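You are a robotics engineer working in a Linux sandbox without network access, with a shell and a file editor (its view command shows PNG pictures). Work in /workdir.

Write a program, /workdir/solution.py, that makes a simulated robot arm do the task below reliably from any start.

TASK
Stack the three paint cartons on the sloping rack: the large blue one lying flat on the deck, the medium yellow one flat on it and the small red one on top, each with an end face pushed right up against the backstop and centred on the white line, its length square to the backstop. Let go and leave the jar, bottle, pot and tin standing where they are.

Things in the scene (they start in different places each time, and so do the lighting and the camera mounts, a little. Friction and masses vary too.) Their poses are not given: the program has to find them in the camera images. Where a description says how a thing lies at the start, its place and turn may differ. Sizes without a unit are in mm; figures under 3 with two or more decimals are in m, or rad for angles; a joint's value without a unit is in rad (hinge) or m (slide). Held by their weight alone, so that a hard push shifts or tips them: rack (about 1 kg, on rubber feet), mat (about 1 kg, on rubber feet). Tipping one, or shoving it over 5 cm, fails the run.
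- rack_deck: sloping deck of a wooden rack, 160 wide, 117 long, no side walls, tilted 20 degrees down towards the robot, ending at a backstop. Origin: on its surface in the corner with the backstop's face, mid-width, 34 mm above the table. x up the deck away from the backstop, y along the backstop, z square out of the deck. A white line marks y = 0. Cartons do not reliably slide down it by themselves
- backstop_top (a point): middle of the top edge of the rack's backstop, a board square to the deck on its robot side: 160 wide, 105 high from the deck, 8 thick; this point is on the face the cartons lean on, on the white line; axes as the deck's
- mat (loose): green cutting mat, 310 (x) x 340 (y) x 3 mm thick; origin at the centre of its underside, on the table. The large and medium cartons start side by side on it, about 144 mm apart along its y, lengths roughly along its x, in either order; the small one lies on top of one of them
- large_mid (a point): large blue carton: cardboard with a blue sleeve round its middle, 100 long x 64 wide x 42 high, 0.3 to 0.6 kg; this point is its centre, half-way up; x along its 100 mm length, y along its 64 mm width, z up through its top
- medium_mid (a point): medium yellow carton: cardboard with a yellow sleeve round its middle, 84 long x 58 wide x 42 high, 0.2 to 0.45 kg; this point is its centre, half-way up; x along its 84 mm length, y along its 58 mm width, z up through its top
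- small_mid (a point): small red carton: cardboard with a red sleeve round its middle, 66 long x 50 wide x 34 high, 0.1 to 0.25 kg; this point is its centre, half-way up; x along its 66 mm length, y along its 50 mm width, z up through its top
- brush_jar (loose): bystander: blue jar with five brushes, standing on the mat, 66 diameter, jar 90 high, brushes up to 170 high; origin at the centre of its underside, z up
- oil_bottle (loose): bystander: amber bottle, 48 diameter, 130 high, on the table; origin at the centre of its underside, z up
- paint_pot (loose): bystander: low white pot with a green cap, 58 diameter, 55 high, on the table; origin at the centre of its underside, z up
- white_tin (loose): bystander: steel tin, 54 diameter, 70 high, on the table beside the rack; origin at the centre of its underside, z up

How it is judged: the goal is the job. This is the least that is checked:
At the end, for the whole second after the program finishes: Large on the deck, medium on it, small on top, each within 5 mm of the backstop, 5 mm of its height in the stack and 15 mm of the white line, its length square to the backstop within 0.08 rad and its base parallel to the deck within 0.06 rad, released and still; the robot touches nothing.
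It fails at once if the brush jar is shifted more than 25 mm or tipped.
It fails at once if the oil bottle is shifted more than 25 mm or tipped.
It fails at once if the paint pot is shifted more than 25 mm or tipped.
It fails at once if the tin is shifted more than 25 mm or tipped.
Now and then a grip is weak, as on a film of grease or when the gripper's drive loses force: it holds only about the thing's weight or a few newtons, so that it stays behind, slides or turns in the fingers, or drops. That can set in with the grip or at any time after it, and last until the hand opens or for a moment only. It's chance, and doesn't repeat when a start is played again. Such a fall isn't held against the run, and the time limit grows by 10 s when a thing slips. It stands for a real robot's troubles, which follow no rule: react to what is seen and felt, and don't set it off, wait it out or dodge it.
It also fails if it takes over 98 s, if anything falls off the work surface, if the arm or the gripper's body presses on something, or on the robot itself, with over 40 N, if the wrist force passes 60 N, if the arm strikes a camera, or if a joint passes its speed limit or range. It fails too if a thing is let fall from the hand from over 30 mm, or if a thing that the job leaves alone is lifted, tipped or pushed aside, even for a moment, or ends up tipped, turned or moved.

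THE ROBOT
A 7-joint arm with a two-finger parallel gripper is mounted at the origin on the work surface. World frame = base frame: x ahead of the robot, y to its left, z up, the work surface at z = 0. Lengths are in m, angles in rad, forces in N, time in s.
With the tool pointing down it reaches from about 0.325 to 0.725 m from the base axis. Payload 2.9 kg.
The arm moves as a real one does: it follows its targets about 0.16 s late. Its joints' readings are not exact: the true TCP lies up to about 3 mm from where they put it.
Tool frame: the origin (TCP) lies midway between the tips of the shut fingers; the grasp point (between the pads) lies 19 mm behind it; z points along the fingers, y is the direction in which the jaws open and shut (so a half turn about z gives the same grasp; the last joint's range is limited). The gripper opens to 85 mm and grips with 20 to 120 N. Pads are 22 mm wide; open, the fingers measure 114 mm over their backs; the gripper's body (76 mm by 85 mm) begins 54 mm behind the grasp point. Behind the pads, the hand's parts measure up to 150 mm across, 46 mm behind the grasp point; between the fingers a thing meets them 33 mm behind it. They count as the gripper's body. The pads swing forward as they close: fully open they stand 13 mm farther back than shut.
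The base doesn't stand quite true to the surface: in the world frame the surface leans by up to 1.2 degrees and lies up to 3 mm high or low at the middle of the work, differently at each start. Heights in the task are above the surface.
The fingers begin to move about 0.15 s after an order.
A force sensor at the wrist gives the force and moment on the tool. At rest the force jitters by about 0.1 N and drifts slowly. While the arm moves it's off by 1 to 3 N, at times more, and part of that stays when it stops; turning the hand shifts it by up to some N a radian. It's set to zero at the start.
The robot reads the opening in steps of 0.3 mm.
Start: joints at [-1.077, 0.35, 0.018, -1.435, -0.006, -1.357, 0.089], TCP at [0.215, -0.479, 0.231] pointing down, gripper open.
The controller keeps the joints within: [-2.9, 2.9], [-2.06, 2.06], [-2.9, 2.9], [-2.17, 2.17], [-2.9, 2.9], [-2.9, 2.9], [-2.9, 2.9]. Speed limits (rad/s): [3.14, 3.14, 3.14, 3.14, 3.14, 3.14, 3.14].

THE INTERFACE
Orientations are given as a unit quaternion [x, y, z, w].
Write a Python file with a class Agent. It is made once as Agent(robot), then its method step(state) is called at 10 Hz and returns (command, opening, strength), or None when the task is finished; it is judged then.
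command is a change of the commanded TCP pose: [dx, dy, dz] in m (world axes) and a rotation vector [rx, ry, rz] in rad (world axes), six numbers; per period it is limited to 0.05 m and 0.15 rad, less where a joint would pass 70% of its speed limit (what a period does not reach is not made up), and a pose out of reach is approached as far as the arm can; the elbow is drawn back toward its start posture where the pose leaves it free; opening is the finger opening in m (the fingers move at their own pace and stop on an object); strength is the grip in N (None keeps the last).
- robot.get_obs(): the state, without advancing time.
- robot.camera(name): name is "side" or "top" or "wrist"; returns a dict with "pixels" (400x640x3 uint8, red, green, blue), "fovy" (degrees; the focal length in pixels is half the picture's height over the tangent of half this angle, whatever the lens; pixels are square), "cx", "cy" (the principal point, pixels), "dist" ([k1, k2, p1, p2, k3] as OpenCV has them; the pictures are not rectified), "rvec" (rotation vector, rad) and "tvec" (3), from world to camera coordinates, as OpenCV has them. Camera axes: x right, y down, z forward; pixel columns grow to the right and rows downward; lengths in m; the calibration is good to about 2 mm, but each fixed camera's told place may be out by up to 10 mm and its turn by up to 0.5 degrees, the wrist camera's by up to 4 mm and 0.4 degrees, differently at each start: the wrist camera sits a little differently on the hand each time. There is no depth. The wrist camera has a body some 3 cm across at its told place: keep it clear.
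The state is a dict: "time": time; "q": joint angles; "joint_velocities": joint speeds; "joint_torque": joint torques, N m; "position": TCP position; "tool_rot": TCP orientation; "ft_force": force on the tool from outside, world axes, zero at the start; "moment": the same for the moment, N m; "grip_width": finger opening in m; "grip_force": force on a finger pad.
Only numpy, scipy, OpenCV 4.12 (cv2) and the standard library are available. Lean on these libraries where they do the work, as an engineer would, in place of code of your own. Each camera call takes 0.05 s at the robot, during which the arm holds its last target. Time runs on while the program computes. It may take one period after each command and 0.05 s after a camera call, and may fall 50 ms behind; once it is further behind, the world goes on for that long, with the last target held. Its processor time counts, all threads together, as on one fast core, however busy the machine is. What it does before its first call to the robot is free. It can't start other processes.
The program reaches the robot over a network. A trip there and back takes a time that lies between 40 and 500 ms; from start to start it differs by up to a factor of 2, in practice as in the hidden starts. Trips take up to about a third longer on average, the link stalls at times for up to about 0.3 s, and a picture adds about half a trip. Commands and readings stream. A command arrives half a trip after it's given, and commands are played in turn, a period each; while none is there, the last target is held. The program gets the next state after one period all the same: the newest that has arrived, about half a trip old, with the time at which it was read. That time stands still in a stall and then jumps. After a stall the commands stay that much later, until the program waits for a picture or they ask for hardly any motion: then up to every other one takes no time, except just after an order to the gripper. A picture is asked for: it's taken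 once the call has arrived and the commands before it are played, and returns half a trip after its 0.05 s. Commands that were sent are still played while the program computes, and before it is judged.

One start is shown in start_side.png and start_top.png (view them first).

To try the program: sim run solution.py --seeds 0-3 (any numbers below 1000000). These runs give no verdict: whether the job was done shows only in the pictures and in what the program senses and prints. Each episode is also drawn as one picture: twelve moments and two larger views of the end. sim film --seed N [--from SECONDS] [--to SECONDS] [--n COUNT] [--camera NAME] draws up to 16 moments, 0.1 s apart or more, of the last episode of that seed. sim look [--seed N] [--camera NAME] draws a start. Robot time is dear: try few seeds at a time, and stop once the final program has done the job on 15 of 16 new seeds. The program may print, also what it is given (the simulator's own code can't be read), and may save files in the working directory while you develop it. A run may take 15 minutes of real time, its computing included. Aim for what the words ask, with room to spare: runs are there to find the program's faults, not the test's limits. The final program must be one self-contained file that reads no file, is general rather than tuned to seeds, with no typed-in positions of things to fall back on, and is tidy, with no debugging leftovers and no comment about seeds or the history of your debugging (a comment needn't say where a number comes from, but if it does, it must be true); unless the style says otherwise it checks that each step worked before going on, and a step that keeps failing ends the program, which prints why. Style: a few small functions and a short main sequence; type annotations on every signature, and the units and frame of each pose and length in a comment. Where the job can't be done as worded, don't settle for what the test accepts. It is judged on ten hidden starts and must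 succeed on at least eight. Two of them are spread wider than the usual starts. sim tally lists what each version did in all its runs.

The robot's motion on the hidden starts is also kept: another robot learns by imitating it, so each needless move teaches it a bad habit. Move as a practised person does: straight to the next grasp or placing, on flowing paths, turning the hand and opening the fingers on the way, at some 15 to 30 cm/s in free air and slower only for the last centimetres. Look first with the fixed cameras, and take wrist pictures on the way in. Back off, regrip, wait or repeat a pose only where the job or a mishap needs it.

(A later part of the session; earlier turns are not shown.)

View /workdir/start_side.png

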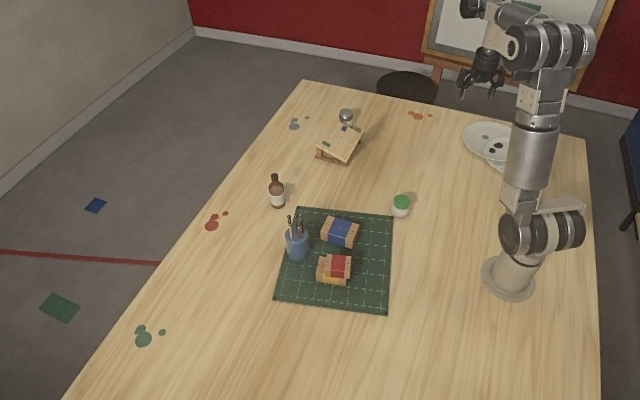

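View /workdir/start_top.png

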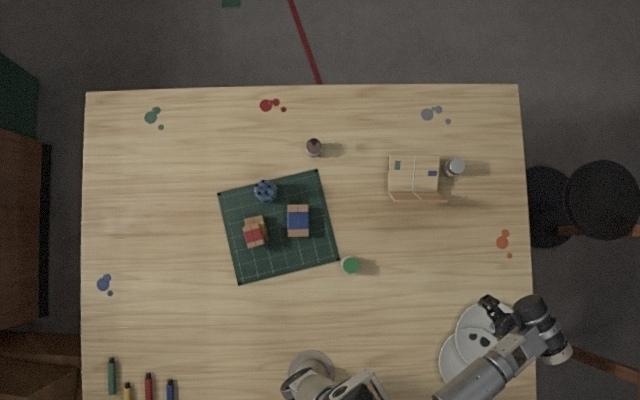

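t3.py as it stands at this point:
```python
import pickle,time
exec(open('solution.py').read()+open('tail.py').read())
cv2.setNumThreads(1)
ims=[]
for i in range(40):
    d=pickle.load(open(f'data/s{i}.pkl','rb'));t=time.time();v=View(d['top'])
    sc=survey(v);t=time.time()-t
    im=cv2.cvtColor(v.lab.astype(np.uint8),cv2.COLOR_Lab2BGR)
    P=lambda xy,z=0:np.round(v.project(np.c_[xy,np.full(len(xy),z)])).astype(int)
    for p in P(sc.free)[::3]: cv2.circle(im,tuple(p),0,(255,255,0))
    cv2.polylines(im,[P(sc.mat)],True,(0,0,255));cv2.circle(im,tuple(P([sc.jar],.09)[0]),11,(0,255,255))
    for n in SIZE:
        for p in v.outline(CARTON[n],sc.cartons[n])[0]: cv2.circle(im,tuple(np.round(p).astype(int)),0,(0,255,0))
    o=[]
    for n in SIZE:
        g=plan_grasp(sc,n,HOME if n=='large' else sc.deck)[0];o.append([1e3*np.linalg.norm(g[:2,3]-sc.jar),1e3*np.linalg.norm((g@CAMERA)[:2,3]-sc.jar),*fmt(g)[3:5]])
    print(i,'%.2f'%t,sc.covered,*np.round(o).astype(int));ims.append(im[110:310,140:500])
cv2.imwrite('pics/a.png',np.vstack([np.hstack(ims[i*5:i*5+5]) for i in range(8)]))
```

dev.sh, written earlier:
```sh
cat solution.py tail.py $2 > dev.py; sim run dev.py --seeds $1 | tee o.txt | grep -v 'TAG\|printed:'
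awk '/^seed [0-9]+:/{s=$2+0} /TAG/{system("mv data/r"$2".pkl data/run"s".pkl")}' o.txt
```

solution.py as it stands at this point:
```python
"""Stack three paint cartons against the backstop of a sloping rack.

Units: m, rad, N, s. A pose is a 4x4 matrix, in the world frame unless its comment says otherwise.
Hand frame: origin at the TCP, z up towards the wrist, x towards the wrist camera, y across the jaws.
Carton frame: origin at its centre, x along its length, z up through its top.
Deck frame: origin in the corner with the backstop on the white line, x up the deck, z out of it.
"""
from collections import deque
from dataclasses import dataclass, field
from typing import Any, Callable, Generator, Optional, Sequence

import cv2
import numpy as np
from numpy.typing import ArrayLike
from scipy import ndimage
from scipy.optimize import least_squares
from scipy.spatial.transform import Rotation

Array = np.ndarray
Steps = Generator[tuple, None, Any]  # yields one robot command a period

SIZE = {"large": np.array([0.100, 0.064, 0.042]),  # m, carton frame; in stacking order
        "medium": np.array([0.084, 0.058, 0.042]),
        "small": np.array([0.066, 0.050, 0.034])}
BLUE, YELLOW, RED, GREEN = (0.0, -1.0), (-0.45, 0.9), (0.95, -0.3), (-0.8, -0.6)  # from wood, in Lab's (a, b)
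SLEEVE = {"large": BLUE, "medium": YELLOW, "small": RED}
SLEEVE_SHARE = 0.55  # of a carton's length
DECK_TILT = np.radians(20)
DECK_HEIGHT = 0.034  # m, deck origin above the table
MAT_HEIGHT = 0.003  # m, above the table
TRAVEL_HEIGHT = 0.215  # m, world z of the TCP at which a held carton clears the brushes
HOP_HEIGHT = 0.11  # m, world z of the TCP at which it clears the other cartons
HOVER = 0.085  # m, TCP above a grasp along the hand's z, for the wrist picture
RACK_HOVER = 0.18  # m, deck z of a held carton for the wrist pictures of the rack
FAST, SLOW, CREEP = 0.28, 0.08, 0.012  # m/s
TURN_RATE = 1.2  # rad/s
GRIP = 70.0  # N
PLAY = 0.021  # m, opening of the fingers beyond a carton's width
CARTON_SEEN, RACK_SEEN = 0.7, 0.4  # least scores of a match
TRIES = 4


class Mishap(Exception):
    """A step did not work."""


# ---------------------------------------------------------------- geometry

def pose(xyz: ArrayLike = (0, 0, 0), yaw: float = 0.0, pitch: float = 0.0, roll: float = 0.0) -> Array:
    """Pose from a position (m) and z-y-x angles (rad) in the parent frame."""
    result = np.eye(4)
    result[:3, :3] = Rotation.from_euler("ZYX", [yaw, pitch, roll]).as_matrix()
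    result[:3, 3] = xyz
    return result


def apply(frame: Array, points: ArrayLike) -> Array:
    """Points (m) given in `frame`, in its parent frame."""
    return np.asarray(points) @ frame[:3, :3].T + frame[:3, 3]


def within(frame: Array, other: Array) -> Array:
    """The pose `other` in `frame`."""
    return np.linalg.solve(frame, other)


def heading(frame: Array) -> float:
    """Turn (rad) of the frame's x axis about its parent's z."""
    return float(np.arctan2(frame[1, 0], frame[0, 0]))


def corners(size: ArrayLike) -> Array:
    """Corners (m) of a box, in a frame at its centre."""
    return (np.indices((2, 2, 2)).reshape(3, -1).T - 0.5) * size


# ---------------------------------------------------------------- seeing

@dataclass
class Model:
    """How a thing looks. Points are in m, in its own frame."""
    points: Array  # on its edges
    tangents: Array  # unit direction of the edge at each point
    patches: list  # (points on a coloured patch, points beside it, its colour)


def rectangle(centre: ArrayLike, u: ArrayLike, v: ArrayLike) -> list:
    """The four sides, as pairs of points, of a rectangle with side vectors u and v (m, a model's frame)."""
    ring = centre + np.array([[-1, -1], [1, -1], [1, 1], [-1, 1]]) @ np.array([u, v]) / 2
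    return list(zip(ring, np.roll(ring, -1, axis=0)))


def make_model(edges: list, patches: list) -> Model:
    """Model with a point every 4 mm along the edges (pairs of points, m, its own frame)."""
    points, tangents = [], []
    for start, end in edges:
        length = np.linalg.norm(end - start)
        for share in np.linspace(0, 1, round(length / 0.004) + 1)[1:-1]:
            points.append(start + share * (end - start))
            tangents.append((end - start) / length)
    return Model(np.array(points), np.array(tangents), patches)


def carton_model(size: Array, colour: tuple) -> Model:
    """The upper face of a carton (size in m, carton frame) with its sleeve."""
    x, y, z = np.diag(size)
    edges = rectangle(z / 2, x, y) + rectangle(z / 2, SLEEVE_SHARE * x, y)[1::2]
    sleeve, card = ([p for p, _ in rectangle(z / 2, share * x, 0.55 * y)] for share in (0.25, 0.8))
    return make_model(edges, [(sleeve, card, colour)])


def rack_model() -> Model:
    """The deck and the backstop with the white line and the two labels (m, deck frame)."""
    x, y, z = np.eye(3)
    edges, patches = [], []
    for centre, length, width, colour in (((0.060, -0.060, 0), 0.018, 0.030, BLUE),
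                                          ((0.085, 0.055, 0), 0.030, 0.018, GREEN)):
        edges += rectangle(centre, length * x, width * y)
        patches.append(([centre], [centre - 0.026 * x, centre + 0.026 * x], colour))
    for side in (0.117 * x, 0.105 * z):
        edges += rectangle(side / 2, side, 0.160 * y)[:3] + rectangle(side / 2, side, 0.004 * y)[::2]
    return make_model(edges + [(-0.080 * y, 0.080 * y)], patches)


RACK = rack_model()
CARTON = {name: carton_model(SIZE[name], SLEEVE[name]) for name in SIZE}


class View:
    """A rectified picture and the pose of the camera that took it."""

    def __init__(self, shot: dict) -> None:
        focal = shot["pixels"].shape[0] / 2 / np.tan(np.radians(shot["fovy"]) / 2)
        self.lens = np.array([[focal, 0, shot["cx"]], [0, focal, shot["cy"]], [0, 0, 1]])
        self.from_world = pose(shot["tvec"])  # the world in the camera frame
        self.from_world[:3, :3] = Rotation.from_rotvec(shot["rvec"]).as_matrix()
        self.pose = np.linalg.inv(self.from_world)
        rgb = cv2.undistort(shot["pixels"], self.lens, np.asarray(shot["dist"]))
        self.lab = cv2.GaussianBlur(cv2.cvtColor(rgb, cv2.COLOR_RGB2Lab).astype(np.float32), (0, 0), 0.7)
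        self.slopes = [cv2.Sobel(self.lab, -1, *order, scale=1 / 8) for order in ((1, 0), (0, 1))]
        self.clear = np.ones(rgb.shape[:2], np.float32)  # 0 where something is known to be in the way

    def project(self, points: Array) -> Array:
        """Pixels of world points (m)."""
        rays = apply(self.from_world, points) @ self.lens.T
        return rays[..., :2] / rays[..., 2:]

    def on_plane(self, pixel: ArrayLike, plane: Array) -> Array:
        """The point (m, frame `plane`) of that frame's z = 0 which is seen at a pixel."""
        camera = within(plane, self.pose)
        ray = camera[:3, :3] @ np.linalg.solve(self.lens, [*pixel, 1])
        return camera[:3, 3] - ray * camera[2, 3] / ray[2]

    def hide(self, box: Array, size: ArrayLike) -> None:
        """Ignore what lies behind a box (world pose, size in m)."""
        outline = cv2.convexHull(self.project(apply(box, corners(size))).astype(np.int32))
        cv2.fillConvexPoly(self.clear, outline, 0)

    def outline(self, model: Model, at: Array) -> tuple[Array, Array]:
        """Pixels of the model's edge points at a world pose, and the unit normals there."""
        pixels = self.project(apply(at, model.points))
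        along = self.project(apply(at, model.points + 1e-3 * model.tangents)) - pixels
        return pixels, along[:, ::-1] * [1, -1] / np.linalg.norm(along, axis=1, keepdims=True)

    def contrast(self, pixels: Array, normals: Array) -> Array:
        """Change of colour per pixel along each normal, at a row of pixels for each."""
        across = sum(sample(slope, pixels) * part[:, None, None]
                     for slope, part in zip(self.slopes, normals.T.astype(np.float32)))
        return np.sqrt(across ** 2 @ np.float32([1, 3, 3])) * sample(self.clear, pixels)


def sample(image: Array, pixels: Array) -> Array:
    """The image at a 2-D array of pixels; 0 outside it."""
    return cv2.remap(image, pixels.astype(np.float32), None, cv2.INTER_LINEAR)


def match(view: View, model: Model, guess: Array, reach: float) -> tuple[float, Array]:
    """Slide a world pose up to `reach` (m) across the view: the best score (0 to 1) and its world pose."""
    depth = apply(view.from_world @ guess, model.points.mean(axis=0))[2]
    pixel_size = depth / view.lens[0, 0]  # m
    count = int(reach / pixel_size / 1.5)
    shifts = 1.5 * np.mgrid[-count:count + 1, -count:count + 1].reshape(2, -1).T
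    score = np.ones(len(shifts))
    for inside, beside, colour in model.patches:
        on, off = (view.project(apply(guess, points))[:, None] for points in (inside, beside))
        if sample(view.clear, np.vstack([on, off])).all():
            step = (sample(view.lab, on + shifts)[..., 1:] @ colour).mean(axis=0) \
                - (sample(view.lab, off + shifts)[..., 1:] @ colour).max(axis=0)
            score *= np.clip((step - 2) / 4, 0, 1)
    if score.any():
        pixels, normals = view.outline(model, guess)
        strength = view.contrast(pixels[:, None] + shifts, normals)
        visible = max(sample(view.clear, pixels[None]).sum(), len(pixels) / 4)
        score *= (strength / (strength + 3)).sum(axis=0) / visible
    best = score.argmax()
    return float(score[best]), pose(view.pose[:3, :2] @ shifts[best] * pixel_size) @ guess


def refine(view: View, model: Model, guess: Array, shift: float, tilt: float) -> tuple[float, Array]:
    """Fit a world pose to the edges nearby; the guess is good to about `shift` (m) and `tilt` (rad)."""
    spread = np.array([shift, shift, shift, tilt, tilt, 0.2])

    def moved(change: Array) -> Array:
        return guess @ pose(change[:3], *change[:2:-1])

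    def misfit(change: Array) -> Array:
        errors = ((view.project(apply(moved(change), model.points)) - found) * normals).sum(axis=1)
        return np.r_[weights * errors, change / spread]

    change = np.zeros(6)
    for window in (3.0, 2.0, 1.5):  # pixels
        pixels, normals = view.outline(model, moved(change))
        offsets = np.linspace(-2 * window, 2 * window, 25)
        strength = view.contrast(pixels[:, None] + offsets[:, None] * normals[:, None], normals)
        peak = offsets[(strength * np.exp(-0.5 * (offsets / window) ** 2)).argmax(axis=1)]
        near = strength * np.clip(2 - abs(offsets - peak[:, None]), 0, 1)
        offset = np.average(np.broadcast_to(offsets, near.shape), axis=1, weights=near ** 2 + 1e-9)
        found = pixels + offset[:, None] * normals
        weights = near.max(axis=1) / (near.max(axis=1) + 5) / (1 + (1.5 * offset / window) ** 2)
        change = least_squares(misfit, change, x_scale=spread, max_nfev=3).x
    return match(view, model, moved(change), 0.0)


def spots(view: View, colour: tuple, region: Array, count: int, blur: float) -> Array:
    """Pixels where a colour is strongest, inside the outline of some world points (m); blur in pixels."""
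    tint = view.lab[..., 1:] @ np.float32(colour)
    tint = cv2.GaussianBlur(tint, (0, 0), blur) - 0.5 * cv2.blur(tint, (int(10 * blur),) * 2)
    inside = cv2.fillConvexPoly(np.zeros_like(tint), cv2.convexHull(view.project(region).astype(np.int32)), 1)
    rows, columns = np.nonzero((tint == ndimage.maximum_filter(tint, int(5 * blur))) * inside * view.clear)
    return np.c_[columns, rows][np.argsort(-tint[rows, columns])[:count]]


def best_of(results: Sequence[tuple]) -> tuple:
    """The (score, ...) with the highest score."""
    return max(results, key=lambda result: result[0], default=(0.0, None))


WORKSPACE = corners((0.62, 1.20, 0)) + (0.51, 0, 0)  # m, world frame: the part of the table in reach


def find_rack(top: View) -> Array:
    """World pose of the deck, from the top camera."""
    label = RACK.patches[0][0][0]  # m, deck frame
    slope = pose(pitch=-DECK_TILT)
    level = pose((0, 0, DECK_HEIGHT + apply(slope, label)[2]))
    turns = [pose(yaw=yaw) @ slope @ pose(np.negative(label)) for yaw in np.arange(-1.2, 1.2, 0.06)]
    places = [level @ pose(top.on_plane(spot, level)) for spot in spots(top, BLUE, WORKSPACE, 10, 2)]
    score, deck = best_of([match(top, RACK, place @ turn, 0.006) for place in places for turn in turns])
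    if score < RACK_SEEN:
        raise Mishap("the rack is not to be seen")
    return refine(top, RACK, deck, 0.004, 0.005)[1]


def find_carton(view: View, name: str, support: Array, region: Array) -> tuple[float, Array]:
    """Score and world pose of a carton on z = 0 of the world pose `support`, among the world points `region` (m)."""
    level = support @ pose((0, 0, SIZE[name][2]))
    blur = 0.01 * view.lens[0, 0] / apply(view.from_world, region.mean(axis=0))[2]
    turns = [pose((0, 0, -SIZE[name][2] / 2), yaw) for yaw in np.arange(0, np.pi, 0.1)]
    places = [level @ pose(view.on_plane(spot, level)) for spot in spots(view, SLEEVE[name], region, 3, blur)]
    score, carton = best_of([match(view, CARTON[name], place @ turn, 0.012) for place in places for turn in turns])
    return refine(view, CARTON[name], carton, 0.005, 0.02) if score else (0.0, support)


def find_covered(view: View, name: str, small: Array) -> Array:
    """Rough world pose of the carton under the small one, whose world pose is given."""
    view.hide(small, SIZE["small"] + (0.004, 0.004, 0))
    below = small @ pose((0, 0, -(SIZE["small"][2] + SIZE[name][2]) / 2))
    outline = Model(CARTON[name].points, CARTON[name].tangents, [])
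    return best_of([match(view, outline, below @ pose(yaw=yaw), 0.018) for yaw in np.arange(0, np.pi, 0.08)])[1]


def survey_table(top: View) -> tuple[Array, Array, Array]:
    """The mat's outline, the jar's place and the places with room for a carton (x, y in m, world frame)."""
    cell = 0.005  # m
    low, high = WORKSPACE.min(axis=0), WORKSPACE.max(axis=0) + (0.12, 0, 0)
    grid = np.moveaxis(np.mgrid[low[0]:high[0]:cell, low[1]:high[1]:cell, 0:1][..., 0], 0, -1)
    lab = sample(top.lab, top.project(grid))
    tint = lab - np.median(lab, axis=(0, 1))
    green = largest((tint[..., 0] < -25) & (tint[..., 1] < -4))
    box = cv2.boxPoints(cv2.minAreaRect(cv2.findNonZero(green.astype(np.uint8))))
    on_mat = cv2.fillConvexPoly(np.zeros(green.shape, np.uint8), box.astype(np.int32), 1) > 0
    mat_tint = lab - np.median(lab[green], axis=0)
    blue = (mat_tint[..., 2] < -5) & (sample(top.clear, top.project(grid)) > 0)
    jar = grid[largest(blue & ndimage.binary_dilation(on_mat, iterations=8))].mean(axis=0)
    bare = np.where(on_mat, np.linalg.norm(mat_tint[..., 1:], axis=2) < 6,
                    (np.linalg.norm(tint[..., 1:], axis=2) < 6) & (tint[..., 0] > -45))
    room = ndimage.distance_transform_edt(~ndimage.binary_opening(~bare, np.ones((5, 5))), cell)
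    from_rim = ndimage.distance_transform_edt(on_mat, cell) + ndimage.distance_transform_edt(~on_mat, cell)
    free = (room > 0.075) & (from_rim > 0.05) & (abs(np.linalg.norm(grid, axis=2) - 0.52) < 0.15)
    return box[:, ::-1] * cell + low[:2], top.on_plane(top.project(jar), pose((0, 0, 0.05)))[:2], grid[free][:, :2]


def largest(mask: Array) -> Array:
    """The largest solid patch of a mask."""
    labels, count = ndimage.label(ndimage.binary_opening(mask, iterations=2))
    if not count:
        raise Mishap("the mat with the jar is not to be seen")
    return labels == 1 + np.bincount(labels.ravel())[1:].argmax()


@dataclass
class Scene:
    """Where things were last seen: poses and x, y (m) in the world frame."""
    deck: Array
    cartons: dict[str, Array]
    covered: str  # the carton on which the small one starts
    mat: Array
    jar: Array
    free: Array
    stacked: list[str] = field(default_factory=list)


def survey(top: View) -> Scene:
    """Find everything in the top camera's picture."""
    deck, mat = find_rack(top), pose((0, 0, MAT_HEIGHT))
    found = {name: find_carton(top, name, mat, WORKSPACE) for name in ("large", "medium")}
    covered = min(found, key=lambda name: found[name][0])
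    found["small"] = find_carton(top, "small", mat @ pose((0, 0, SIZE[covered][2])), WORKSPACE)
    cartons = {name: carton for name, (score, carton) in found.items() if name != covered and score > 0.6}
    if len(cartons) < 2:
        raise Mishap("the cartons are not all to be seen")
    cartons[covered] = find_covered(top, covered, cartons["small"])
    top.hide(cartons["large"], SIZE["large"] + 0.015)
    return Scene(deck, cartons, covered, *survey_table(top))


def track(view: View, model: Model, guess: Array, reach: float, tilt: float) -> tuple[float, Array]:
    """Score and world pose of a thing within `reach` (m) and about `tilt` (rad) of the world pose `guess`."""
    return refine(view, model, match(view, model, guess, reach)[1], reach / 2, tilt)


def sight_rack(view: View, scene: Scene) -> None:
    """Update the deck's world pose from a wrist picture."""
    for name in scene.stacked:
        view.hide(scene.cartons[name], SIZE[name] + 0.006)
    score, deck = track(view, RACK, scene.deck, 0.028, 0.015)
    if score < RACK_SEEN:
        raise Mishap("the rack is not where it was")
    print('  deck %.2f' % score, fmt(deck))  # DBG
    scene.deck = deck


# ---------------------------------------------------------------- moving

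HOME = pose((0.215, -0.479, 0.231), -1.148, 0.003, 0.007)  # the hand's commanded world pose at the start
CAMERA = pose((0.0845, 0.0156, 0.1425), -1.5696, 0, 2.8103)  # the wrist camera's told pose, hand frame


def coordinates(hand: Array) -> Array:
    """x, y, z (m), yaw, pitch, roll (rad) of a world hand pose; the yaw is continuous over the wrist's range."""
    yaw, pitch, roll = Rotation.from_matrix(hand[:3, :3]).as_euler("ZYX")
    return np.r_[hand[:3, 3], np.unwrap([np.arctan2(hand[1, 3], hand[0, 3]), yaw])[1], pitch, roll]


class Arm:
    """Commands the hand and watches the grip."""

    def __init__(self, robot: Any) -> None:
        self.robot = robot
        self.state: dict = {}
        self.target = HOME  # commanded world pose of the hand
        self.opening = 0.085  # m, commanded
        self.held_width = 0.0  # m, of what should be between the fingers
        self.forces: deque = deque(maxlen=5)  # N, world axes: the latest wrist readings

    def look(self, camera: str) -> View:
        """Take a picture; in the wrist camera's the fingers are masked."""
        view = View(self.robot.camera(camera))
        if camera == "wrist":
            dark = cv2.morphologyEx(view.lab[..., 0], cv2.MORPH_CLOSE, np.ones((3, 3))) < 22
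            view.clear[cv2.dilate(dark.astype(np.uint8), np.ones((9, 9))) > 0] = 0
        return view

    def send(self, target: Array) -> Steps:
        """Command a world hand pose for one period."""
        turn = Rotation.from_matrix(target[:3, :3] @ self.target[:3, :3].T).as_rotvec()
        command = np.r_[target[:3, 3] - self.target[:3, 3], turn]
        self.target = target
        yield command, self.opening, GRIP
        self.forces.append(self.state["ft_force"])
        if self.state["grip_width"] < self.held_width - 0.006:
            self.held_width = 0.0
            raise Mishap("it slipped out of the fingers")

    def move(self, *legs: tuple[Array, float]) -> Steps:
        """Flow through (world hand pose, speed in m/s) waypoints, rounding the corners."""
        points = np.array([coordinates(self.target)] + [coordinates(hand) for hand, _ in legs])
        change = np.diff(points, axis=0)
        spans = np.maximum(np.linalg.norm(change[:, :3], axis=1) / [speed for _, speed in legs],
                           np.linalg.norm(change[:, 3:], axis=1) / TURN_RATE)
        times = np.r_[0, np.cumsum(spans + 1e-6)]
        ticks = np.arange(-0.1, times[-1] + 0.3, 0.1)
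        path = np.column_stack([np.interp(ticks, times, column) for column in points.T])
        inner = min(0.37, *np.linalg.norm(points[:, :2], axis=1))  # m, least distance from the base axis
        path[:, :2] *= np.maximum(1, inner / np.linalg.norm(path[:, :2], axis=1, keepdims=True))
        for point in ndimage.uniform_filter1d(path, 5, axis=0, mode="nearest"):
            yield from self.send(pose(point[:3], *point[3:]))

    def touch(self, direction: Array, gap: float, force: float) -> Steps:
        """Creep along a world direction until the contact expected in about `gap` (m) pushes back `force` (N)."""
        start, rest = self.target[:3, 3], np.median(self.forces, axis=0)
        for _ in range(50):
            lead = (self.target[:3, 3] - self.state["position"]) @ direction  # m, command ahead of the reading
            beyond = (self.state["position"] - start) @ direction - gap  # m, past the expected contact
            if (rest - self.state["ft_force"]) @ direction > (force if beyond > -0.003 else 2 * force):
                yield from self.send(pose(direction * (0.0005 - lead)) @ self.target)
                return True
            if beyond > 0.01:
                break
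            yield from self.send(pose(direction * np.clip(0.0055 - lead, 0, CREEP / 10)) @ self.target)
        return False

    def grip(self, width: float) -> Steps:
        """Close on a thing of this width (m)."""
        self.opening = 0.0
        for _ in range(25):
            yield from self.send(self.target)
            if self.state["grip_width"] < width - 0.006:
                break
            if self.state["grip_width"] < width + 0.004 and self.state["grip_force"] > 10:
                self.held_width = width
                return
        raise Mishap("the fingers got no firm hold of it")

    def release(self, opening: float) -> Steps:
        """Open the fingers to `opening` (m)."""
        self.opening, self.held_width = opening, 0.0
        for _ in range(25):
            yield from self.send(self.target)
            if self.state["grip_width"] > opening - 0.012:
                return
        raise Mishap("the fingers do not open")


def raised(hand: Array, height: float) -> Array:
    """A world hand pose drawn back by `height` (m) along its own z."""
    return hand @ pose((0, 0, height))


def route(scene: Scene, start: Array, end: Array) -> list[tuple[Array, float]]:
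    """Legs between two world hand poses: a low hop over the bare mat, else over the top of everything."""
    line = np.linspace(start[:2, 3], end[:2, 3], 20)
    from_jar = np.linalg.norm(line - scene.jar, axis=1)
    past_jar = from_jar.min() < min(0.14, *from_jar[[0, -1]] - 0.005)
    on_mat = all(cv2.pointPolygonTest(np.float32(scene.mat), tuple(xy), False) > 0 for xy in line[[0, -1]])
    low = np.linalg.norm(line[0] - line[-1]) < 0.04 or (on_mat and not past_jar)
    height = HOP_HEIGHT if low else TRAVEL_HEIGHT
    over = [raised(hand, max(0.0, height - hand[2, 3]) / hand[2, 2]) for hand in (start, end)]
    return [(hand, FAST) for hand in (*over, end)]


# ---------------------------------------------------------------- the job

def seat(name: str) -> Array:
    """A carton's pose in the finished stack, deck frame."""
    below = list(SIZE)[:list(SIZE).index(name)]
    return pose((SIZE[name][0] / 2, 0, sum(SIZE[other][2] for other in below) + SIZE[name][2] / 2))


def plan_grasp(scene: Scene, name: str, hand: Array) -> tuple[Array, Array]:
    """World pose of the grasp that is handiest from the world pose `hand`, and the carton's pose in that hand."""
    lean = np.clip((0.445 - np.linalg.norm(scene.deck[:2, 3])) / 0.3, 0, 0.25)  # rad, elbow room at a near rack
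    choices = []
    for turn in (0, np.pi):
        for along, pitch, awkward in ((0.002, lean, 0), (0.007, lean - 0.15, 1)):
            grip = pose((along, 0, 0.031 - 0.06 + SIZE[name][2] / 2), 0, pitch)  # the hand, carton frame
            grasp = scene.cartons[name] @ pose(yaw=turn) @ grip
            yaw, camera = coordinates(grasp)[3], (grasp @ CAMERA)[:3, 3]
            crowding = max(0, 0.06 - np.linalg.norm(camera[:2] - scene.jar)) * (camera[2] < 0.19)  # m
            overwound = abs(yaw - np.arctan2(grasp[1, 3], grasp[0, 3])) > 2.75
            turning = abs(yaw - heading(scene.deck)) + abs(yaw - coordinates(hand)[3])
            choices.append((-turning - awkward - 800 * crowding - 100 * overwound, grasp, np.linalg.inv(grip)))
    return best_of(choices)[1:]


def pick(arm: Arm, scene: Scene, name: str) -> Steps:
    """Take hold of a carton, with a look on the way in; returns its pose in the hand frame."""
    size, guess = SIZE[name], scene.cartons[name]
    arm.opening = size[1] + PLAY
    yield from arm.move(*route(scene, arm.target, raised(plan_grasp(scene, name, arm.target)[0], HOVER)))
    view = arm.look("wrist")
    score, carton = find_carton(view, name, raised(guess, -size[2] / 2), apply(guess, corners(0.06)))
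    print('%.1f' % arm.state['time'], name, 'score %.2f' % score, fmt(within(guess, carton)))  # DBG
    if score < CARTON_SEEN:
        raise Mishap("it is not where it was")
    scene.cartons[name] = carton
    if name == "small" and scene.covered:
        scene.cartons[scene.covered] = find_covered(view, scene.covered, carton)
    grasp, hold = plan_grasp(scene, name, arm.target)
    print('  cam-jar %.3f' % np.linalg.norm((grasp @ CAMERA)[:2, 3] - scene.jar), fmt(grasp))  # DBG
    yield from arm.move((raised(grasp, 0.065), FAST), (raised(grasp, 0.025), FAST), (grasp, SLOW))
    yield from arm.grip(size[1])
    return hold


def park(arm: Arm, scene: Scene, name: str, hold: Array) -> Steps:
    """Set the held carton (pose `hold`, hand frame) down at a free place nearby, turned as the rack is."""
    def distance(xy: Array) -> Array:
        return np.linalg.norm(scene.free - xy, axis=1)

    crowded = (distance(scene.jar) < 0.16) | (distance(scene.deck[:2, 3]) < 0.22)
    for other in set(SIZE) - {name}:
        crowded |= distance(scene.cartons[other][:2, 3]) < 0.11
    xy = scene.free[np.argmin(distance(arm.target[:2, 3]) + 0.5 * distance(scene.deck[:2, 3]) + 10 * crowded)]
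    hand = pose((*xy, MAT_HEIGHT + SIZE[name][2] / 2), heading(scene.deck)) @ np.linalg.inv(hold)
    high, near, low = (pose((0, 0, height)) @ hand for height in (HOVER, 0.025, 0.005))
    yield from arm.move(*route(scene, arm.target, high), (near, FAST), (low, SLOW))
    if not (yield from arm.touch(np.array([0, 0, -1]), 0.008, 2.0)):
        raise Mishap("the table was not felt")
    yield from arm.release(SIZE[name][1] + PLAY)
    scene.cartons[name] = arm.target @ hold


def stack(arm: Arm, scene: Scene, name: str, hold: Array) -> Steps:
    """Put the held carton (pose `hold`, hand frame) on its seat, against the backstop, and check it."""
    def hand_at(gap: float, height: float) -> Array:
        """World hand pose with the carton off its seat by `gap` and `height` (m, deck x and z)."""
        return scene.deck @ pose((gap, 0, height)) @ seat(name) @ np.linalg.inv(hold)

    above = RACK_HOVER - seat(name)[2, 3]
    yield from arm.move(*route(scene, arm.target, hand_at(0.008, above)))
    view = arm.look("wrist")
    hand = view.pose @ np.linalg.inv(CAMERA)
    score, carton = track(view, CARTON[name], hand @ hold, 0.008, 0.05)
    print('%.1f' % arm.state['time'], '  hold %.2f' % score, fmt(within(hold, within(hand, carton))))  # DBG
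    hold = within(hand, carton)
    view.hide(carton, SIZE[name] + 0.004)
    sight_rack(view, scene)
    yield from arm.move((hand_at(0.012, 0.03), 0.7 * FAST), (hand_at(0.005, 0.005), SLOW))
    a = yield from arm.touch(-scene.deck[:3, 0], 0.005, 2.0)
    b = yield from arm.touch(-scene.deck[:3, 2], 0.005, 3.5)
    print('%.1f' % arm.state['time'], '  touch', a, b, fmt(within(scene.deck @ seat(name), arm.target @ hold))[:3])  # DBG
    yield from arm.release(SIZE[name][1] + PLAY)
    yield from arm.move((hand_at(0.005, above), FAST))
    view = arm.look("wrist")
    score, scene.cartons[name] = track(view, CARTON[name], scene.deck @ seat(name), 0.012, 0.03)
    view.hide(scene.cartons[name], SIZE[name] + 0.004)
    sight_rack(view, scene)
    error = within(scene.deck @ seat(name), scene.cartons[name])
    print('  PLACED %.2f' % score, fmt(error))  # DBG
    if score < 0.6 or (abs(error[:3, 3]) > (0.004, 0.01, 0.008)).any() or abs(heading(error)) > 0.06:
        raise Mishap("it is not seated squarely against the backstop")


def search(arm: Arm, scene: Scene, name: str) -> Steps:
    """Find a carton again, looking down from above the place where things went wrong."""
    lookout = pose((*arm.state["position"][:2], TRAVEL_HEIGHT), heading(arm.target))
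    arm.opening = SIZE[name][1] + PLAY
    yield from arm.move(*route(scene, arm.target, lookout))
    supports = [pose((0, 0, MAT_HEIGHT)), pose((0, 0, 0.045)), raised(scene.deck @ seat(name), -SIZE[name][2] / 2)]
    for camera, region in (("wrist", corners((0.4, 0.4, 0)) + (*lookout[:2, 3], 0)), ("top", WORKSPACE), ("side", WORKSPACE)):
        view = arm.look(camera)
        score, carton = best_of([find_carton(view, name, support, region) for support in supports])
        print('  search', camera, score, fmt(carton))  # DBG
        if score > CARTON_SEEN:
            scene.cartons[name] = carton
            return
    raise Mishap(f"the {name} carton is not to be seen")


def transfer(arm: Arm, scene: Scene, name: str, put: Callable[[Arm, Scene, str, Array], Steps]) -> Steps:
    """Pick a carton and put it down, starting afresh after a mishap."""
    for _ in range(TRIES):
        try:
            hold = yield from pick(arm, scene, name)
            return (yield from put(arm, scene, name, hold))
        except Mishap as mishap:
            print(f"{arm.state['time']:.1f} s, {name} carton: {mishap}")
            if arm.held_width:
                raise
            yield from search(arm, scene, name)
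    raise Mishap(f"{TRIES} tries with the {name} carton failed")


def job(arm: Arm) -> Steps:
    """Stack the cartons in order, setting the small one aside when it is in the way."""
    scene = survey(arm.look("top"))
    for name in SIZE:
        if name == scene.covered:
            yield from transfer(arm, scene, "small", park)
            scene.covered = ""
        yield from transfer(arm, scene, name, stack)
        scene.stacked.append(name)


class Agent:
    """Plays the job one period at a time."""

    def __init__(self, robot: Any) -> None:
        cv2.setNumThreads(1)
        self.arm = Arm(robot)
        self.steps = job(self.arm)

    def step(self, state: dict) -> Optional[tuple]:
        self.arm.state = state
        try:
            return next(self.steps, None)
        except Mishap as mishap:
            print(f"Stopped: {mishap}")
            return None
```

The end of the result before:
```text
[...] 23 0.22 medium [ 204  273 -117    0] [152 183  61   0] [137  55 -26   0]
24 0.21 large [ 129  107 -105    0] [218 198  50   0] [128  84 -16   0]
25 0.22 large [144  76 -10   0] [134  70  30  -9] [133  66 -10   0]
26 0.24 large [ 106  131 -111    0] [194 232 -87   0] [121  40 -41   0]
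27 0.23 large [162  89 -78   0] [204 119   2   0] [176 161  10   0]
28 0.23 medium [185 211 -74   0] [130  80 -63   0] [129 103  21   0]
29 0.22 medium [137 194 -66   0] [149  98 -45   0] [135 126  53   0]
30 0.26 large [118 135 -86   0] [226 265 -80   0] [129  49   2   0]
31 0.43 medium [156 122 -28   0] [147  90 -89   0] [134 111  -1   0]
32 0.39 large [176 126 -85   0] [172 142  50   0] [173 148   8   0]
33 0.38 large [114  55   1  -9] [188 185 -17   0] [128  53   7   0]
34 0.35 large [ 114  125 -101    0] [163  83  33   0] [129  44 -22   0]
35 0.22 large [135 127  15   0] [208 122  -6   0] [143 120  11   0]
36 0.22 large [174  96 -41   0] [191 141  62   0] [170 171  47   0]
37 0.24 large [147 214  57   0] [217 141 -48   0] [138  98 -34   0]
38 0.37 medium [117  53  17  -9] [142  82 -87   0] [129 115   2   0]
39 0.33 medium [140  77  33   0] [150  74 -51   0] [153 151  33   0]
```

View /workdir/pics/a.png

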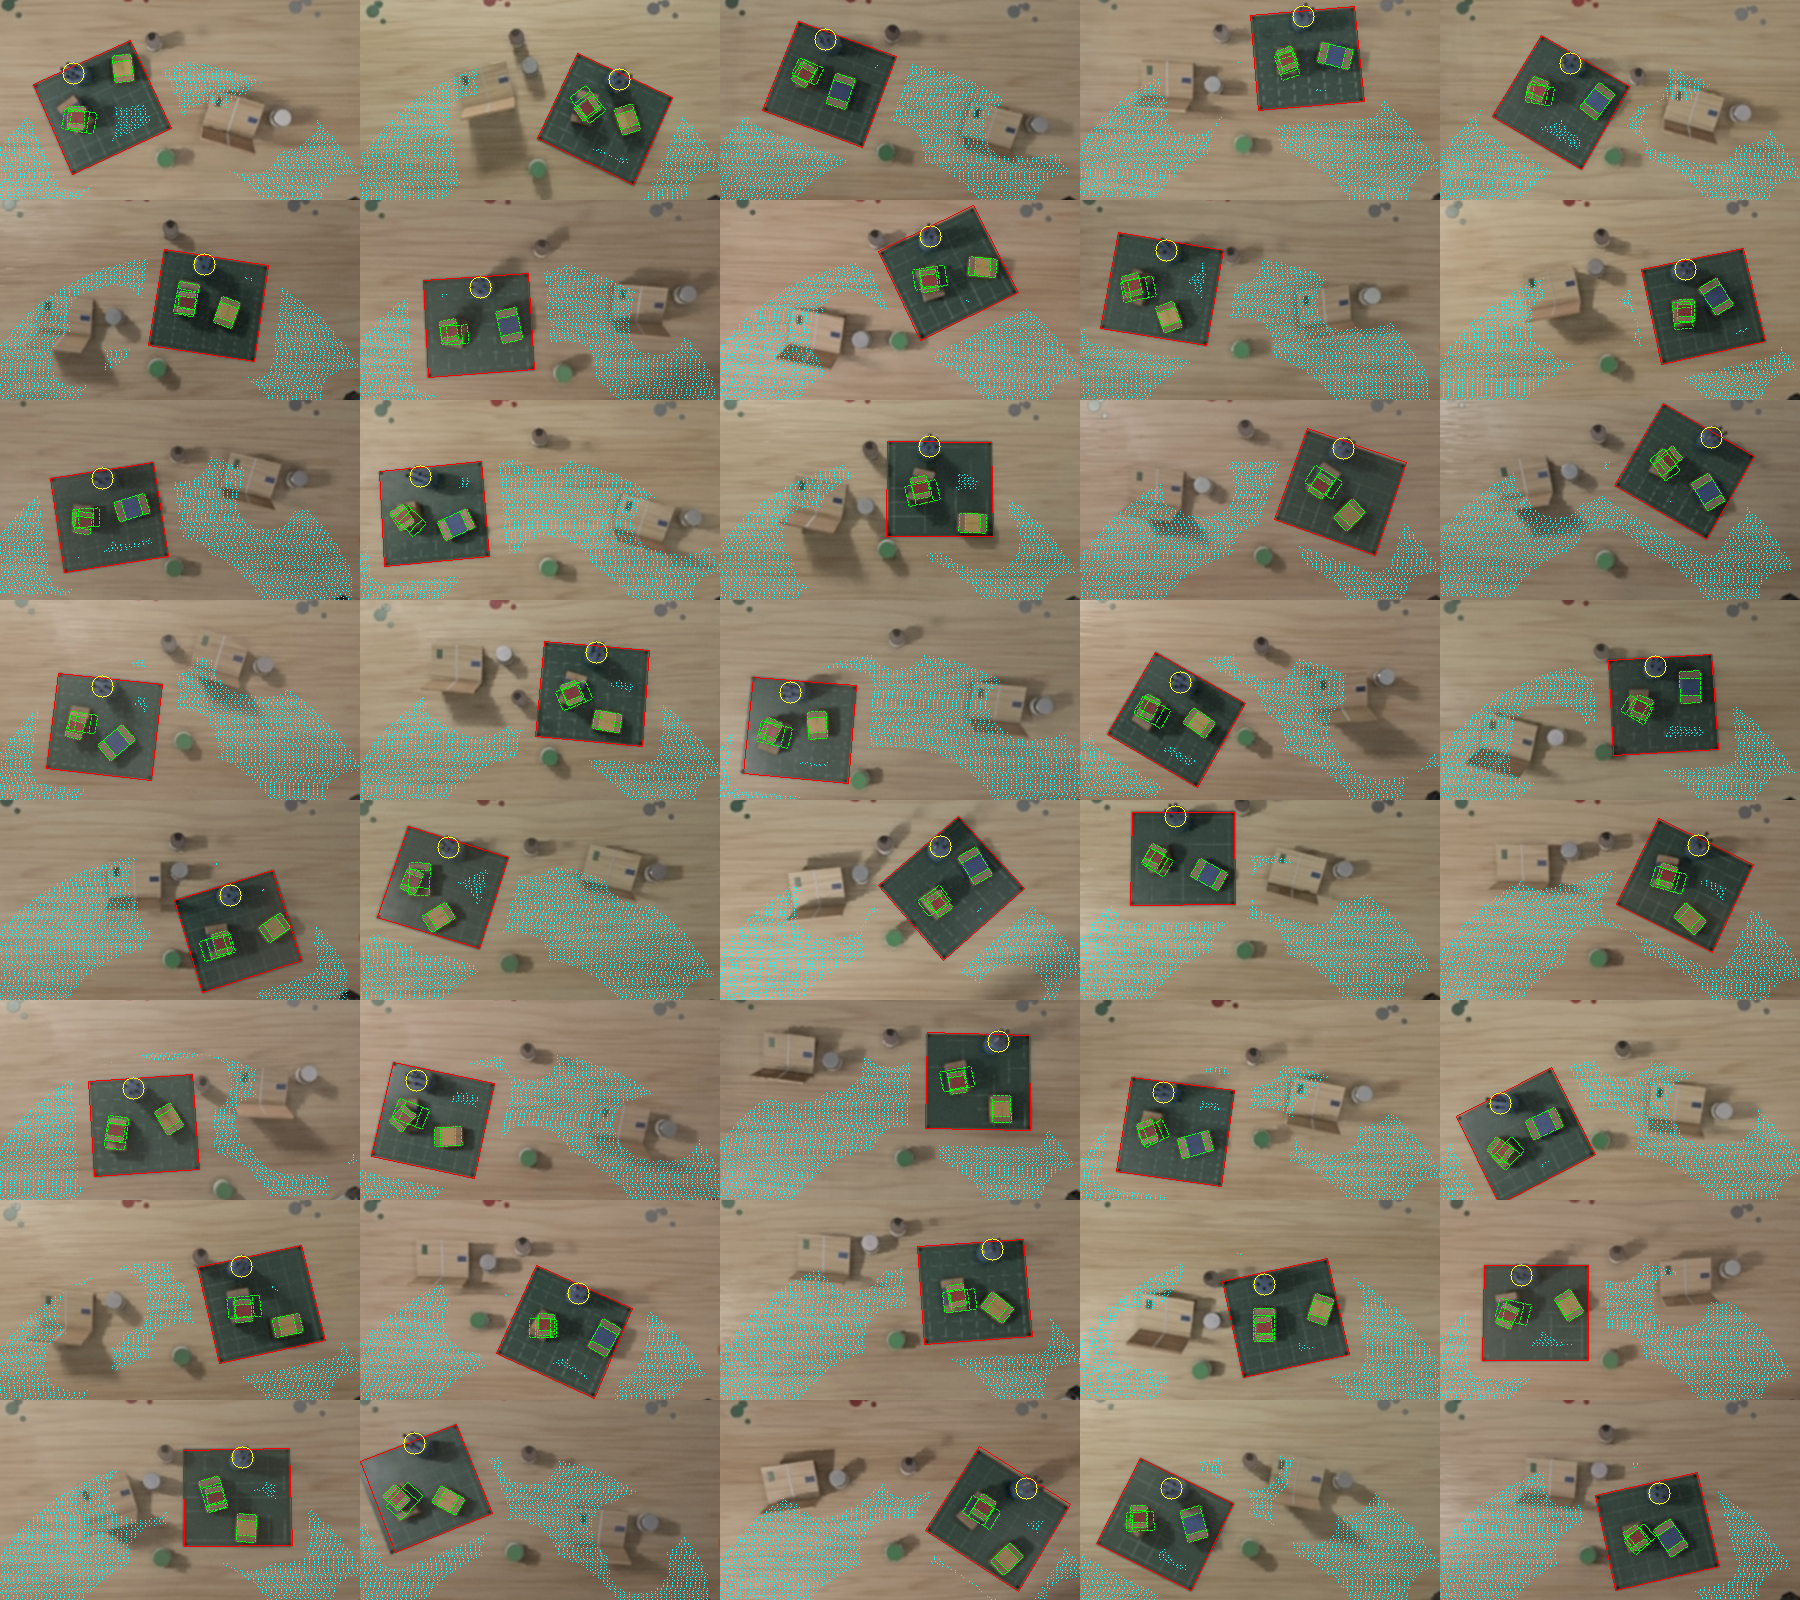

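```bash
cd /workdir; cat > ed.py <<'E'
def edit(*pairs):
    s=open('/workdir/solution.py').read()
    for p in pairs:
        if len(p)==2:
            assert s.count(p[0])==1,(s.count(p[0]),p[0]); s=s.replace(*p)
        else:
            a=s.index(p[0]);b=s.index(p[1],a); s=s[:a]+p[2]+s[b:]
    open('/workdir/solution.py','w').write(s)
E
python3 - <<'E'
from ed import edit
edit(("visible = max(sample(view.clear, pixels[None]).sum(), len(pixels) / 4)","visible = np.maximum(sample(view.clear, pixels[:, None] + shifts).sum(axis=0), len(pixels) / 2)"),
("def survey_table(top: View)","def survey_table(top: View, yaw: float)"),
("*survey_table(top))","*survey_table(top, heading(deck)))"),
("    room = ndimage","    return box",'''    clutter = ndimage.binary_opening(~bare, np.ones((5, 5)))
    room, headroom, inside, outside = (ndimage.distance_transform_edt(mask, cell)
                                       for mask in (~clutter, ~clutter | on_mat, on_mat, ~on_mat))
    camera_room = ndimage.shift(headroom, -(pose(yaw=yaw) @ CAMERA)[:2, 3] / cell, order=0)
    in_reach = abs(np.linalg.norm(grid, axis=2) - 0.52) < 0.15
    free = (room > 0.075) & (camera_room > 0.03) & (inside + outside > 0.045) & in_reach & (grid[..., 0] > 0.27)
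'''),
("        for along, pitch, awkward","    return best_of(choices)",'''        for back in (0.0, 0.15, 0.3):  # rad; leaning back draws the camera away from the brushes
            along = 0.002 + back * (0.075 if name == "large" else 0.02)  # m, keeps the hand off the backstop
            grip = pose((along, 0, SIZE[name][2] / 2 - GRASP_DEPTH), 0, lean - back)  # the hand, carton frame
            grasp = scene.cartons[name] @ pose(yaw=turn) @ grip
            yaw, camera = coordinates(grasp)[3], (grasp @ CAMERA)[:3, 3]
            from_brushes = np.subtract((np.linalg.norm(camera[:2] - scene.jar), camera[2]), BRUSHES).clip(0)
            crowding = max(0, 0.027 - np.linalg.norm(from_brushes))  # m
            overwound = abs(yaw - np.arctan2(grasp[1, 3], grasp[0, 3])) > 2.7
            turning = abs(yaw - heading(scene.deck)) + abs(yaw - coordinates(hand)[3])
            choices.append((-turning - 6 * back - 600 * crowding - 100 * overwound, grasp, np.linalg.inv(grip)))
'''),
("GRIP = 70.0  # N\n","GRIP = 70.0  # N\nGRASP_DEPTH = 0.029  # m, TCP below a carton's top\n"),
("TRAVEL_HEIGHT = ","BRUSHES = (0.038, 0.177)  # m, their reach from the jar's axis and up from the table\nTRAVEL_HEIGHT = "))
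E
OMP_NUM_THREADS=1 python3 t3.py | cut -d' ' -f1,3- | paste - -; bash dev.sh 0-3
```

```text
0 large [121  98  38   0] [141 155   7   0] [126  64  -3  -9]	1 large [128  96 -14   0] [116  80  17 -17] [124  61 -55  -9]
2 medium [158  87 -17   0] [111  72  -6  -9] [119  61 -29  -9]	3 medium [ 156  226 -103    0] [145  87 -63   0] [135 105  21   0]
4 medium [136 123 -37   0] [128  88 -20   0] [128  88 -20   0]	5 large [ 89  67  -8 -17] [158 101 -21   0] [125  66  -7   0]
6 medium [129  67  14  -9] [159  86 -17   0] [159 135  11   0]	7 large [135  66  13   0] [187 263 -94   0] [127  73   9  -9]
8 large [144  87 -17   0] [197 130  21   0] [145 141  16   0]	9 medium [108  66  30 -17] [128 154  76   0] [119  58  -2  -9]
10 medium [122 169 -72   0] [148  90  -6   0] [146  80  -6   0]	11 medium [178 199 -65   0] [125  95  19   0] [135 132  34   0]
12 large [ 94  57 -13 -17] [270 313 -92   0] [127  75  11   0]	13 large [ 90  51 -36 -17] [202 150 -46   0] [128  67 -34  -9]
14 medium [161 115  32   0] [158 117 -26   0] [141  71 -49   0]	15 medium [174 138 -48   0] [152  95 -14   0] [147  84 -14   0]
16 large [129  65 -19   0] [211 216  79   0] [144 131  19   0]	17 large [129  69 -25  -9] [115  75   5 -17] [125  67 -24  -9]
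18 large [143  82 -30   0] [131  91  56   0] [123  76 -24   0]	19 medium [124  97   1   0] [119  71   0   0] [125  63 -22  -9]
20 large [136  83  14   0] [178 212 -55   0] [145  91  15   0]	21 large [132 109  -3   0] [212 153 -59   0] [148  96 -21   0]
22 medium [ 123  203 -151    0] [167 136  38   0] [167 124  34   0]	23 medium [ 204  273 -117    0] [142  79  -3   0] [134  74 -26  -9]
24 large [119  92 -12   0] [218 198  50   0] [128  84 -16   0]	25 large [148  91   0   0] [136  72  30  -9] [133  66 -10   0]
26 large [111  64   5   0] [194 232 -87   0] [119  55 -41  -9]	27 large [166 155   9   0] [204 119   2   0] [176 161  10   0]
28 medium [185 211 -74   0] [112  73  10   0] [129 103  21   0]	29 medium [137 194 -66   0] [149 112 -54   0] [135 126  53   0]
30 large [ 94  67  11 -17] [226 265 -80   0] [126  67   2  -9]	31 medium [156 122 -28   0] [140  77 -30   0] [134 111  -1   0]
32 large [169 153  13   0] [172 142  50   0] [173 148   8   0]	33 large [ 97  61   1 -17] [188 185 -17   0] [125  69   7  -9]
34 large [121 207 156   0] [163  83  33   0] [126  63 -22  -9]	35 large [135 127  15   0] [208 122  -6   0] [143 120  11   0]
36 large [182 158  32   0] [191 141  62   0] [170 171  47   0]	37 large [154  88 -49   0] [217 141 -48   0] [138  98 -34   0]
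38 medium [100  59  17 -17] [138  78 -46  -9] [129 115   2   0]	39 medium [140  77  33   0] [155 133  18   0] [153 151  33   0]
seed 0: ran (47.31 s, 0.86 s of it while the program computed)
  peaks (forces smoothed over 0.04 s; joint_speed as a share of its limit): {'wrist_N': 40.14, 'joint_speed': 0.34}
    4.0 small score 0.91 [11.   4.9  3.   0.1 -0.4 -0.5]
      cam-jar 0.074 [484.4 268.7  53.8  -2.7  -8.1   0.5]
    10.2 large score 0.88 [-0.1  1.8  2.9 -1.8  0.1 -0.3]
      cam-jar 0.095 [493.2 283.1  20.8  36.9  -0.    1. ]
    14.5   hold 0.83 [ 1.1 -1.9  0.9 -0.  -0.2  0.9]
      deck 0.60 [ 435.7 -184.2   34.4  -17.   -20.     1.1]
    17.8   touch True True [ 0.1 -0.   0.4]
      deck 0.81 [ 435.9 -183.9   33.4  -17.5  -20.2    1.7]
      PLACED 0.84 [ 1.   3.   2.1  0.  -0.6 -0.3]
    21.6 medium score 0.88 [-9.5 -0.8  1.3  0.9 -0.4  0.3]
      cam-jar 0.149 [635.1 137.5  19.2   7.7  -0.5   0.5]
    25.9   hold 0.79 [ 4.8 -1.7 -1.3  0.1 -0.8  1.1]
      deck 0.69 [ 435.8 -184.    34.5  -17.3  -19.9    1.7]
    29.4   touch True True [ 0.3  0.  -0. ]
      deck 0.80 [ 435.8 -183.7   33.6  -17.6  -20.     1.8]
      PLACED 0.85 [ 0.8  2.7  0.  -0.1 -1.   0.2]
    33.3 small score 0.92 [2.1 0.4 2.  0.1 0.4 0.4]
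      cam-jar 0.140 [474.  164.3  12.1 -16.9   0.4   0.4]
    35.5 s, small carton: it slipped out of the fingers
      search wrist 0.9159130454063416 [469.5 163.8  23.9 163.5  -0.2  -0.1]
    37.8 small score 0.91 [-0.7  1.5  0.3 -0.  -0.2 -0.3]
      cam-jar 0.142 [471.6 161.7  12.1 -16.5   0.4   0.3]
    41.8   hold 0.85 [ 0.9 -1.8 -0.3 -0.2 -0.4  1.4]
      deck 0.81 [ 435.9 -184.    33.9  -17.4  -20.1    1.6]
    44.6   touch True True [0.6 0.  0.5]
      deck 0.81 [ 435.9 -184.1   33.7  -17.6  -20.1    1.9]
      PLACED 0.82 [ 1.   2.7  1.3  0.2  0.1 -0.1]
seed 1: ran (41.18 s, 0.62 s of it while the program computed)
  peaks (forces smoothed over 0.04 s; joint_speed as a share of its limit): {'wrist_N': 37.54, 'joint_speed': 0.53}
    2.7 small score 0.86 [-13.7  -0.1  -1.3   0.   -0.   -0.1]
      cam-jar 0.047 [ 514.2 -175.3   48.7  -55.3   -8.6    0.1]
    9.3 large score 0.85 [ 0.6  1.2  1.4  1.9 -0.2 -0.2]
      cam-jar 0.080 [ 515.9 -168.5   16.3  -16.7    0.2    0.3]
    13.3   hold 0.65 [-0.5  1.8 -1.6  0.  -0.1  0. ]
      deck 0.64 [536.5 133.   31.2  11.3 -19.9   0.3]
    16.5   touch True True [ 1.4 -0.   0.5]
      deck 0.75 [536.3 132.7  32.3  11.2 -19.    0.3]
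      PLACED 0.85 [ 1.8  2.3  2.7  0.1 -2.5 -0.2]
    20.7 medium score 0.88 [  1.4 -16.2  -1.4  -0.5  -0.1  -0.4]
      cam-jar 0.076 [ 481.8 -299.3   16.3   16.1  -17.3   -0.7]
    25.1   hold 0.64 [-0.2  2.2 -0.1 -0.3 -1.3  1.1]
      deck 0.52 [536.  132.8  31.5  11.1 -18.8   0.5]
    27.8   touch True True [3.3 0.  2.4]
      deck 0.69 [537.3 131.9  32.2  11.3 -18.9   0.2]
      PLACED 0.77 [ 1.4  2.2  0.9 -0.4  0.5  0.7]
    31.6 small score 0.82 [ 0.9  3.4 -1.3  0.4 -1.  -0. ]
      cam-jar 0.172 [ 377.3 -181.     8.2   11.8   -1.    -0. ]
    35.7   hold 0.75 [-0.2  2.   1.7  0.1  0.7  0.5]
      deck 0.72 [537.  133.   32.4  11.2 -18.8   0.5]
    38.5   touch True True [1.  0.  0.7]
      deck 0.72 [537.  132.6  32.8  11.2 -18.8   0.5]
      PLACED 0.80 [ 1.1  1.1  0.8  0.2 -1.9 -0.3]
seed 2: ran (47.43 s, 0.62 s of it while the program computed)
  peaks (forces smoothed over 0.04 s; joint_speed as a share of its limit): {'wrist_N': 36.34, 'joint_speed': 0.33}
    3.8 large score 0.91 [11.9  5.6 -2.6 -1.1 -0.6 -0.3]
      cam-jar 0.099 [558.7 148.1  15.  -18.    0.6   0.6]
    8.5   hold 0.84 [ 2.4 -0.9  1.  -0.3 -0.2  1.2]
      deck 0.56 [ 405.7 -311.4   27.   -14.7  -20.2    1. ]
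    11.8   touch True True [-0.7  0.   0.1]
      deck 0.81 [ 406.2 -311.3   25.3  -15.   -20.6    1.1]
      PLACED 0.82 [ 1.5  0.2  2.5 -0.2 -1.3  0.3]
    16.4 small score 0.88 [10.3  9.4 -0.7 -0.1  0.3 -0.1]
      cam-jar 0.069 [607.5 254.4  49.9 -28.9  -8.9   0.3]
    23.8 medium score 0.86 [  0.1   0.5   1.1 177.7  -0.4   0.2]
      cam-jar 0.076 [610.1 256.7  16.3  -3.7  -0.7   0.3]
    29.1   hold 0.76 [-0.4 -1.  -0.7 -0.1  0.8  1. ]
      deck 0.73 [ 406.2 -311.9   25.5  -14.9  -20.5    1. ]
    32.8   touch True True [-0.1 -0.   0.5]
      deck 0.79 [ 406.3 -311.3   25.2  -15.   -20.5    1.2]
      PLACED 0.81 [ 0.4  0.7 -1.5 -0.1 -0.1  0.1]
    37.1 small score 0.89 [-0.7 -0.4  0.2  0.4  0.3  0.6]
      cam-jar 0.211 [451.1 104.4   6.5 -14.6   0.3   0.6]
    41.6   hold 0.79 [ 2.2 -1.   0.6 -0.1 -0.7  0.7]
      deck 0.79 [ 406.2 -312.    25.   -15.   -20.3    1.2]
    44.5   touch True True [ 0.6 -0.   1.5]
      deck 0.79 [ 406.  -311.5   25.6  -15.1  -20.5    1.3]
      PLACED 0.82 [ 0.4  0.4 -0.1 -0.1  1.3  0.4]
seed 3: ran (43.95 s, 0.49 s of it while the program computed)
  peaks (forces smoothed over 0.04 s; joint_speed as a share of its limit): {'wrist_N': 19.36, 'joint_speed': 0.36}
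    3.0 large score 0.88 [  6.7   1.   -3.8 179.1   0.4   0.6]
      cam-jar 0.222 [ 661.8 -243.7   14.3 -103.5    0.2    0.8]
    7.7   hold 0.75 [ 1.8 -0.5 -0.9 -0.4  0.4  1.2]
      deck 0.60 [517.7 286.3  32.   -2.9 -20.5   1.1]
    10.5   touch True True [ 1.9 -0.   1.2]
      deck 0.77 [517.8 286.5  31.7  -3.3 -20.8   1. ]
      PLACED 0.80 [-0.   1.  -0.3  0.3  1.   1.1]
    14.3 small score 0.87 [ 2.3  7.8 -3.  -0.8 -0.5  0.2]
      cam-jar 0.111 [645.5 -87.1  47.1  19.9  -0.6   0.2]
    23.4 medium score 0.87 [ 9.6 13.4  1.3 89.1  0.3 -0.5]
      cam-jar 0.084 [643.9 -88.4  11.9   2.3  -0.8   0.9]
    28.8   hold 0.71 [ 0.4 -0.5  0.4  0.1  0.9  0.6]
      deck 0.68 [517.7 286.4  31.6  -3.2 -20.7   1.5]
    31.7   touch True True [ 0.2 -0.  -0.7]
      deck 0.75 [518.1 286.4  31.2  -3.3 -21.1   1.3]
      PLACED 0.82 [ 0.7  0.7 -1.1 -0.1 -0.5  0.4]
    34.9 small score 0.81 [ 0.3 -0.2  0.2  1.  -0.2  0.1]
      cam-jar 0.279 [482.3  34.7   0.7  -2.3  -0.2   0.1]
    38.6   hold 0.77 [-0.3 -0.8 -1.5  0.3 -0.3  0.7]
      deck 0.76 [518.  286.4  31.2  -3.3 -21.1   1.4]
    41.4   touch True True [ 0.5  0.  -0.6]
      deck 0.73 [518.3 286.2  31.3  -3.3 -21.2   1.4]
      PLACED 0.78 [ 0.8  1.2  0.7 -0.1  0.5  0.1]
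seed 0 drawn, picture: /workdir/pics/film_47_0.png
seed 1 drawn, picture: /workdir/pics/film_47_1.png
seed 2 drawn, picture: /workdir/pics/film_47_2.png
seed 3 drawn, picture: /workdir/pics/film_47_3.png
4 run
```

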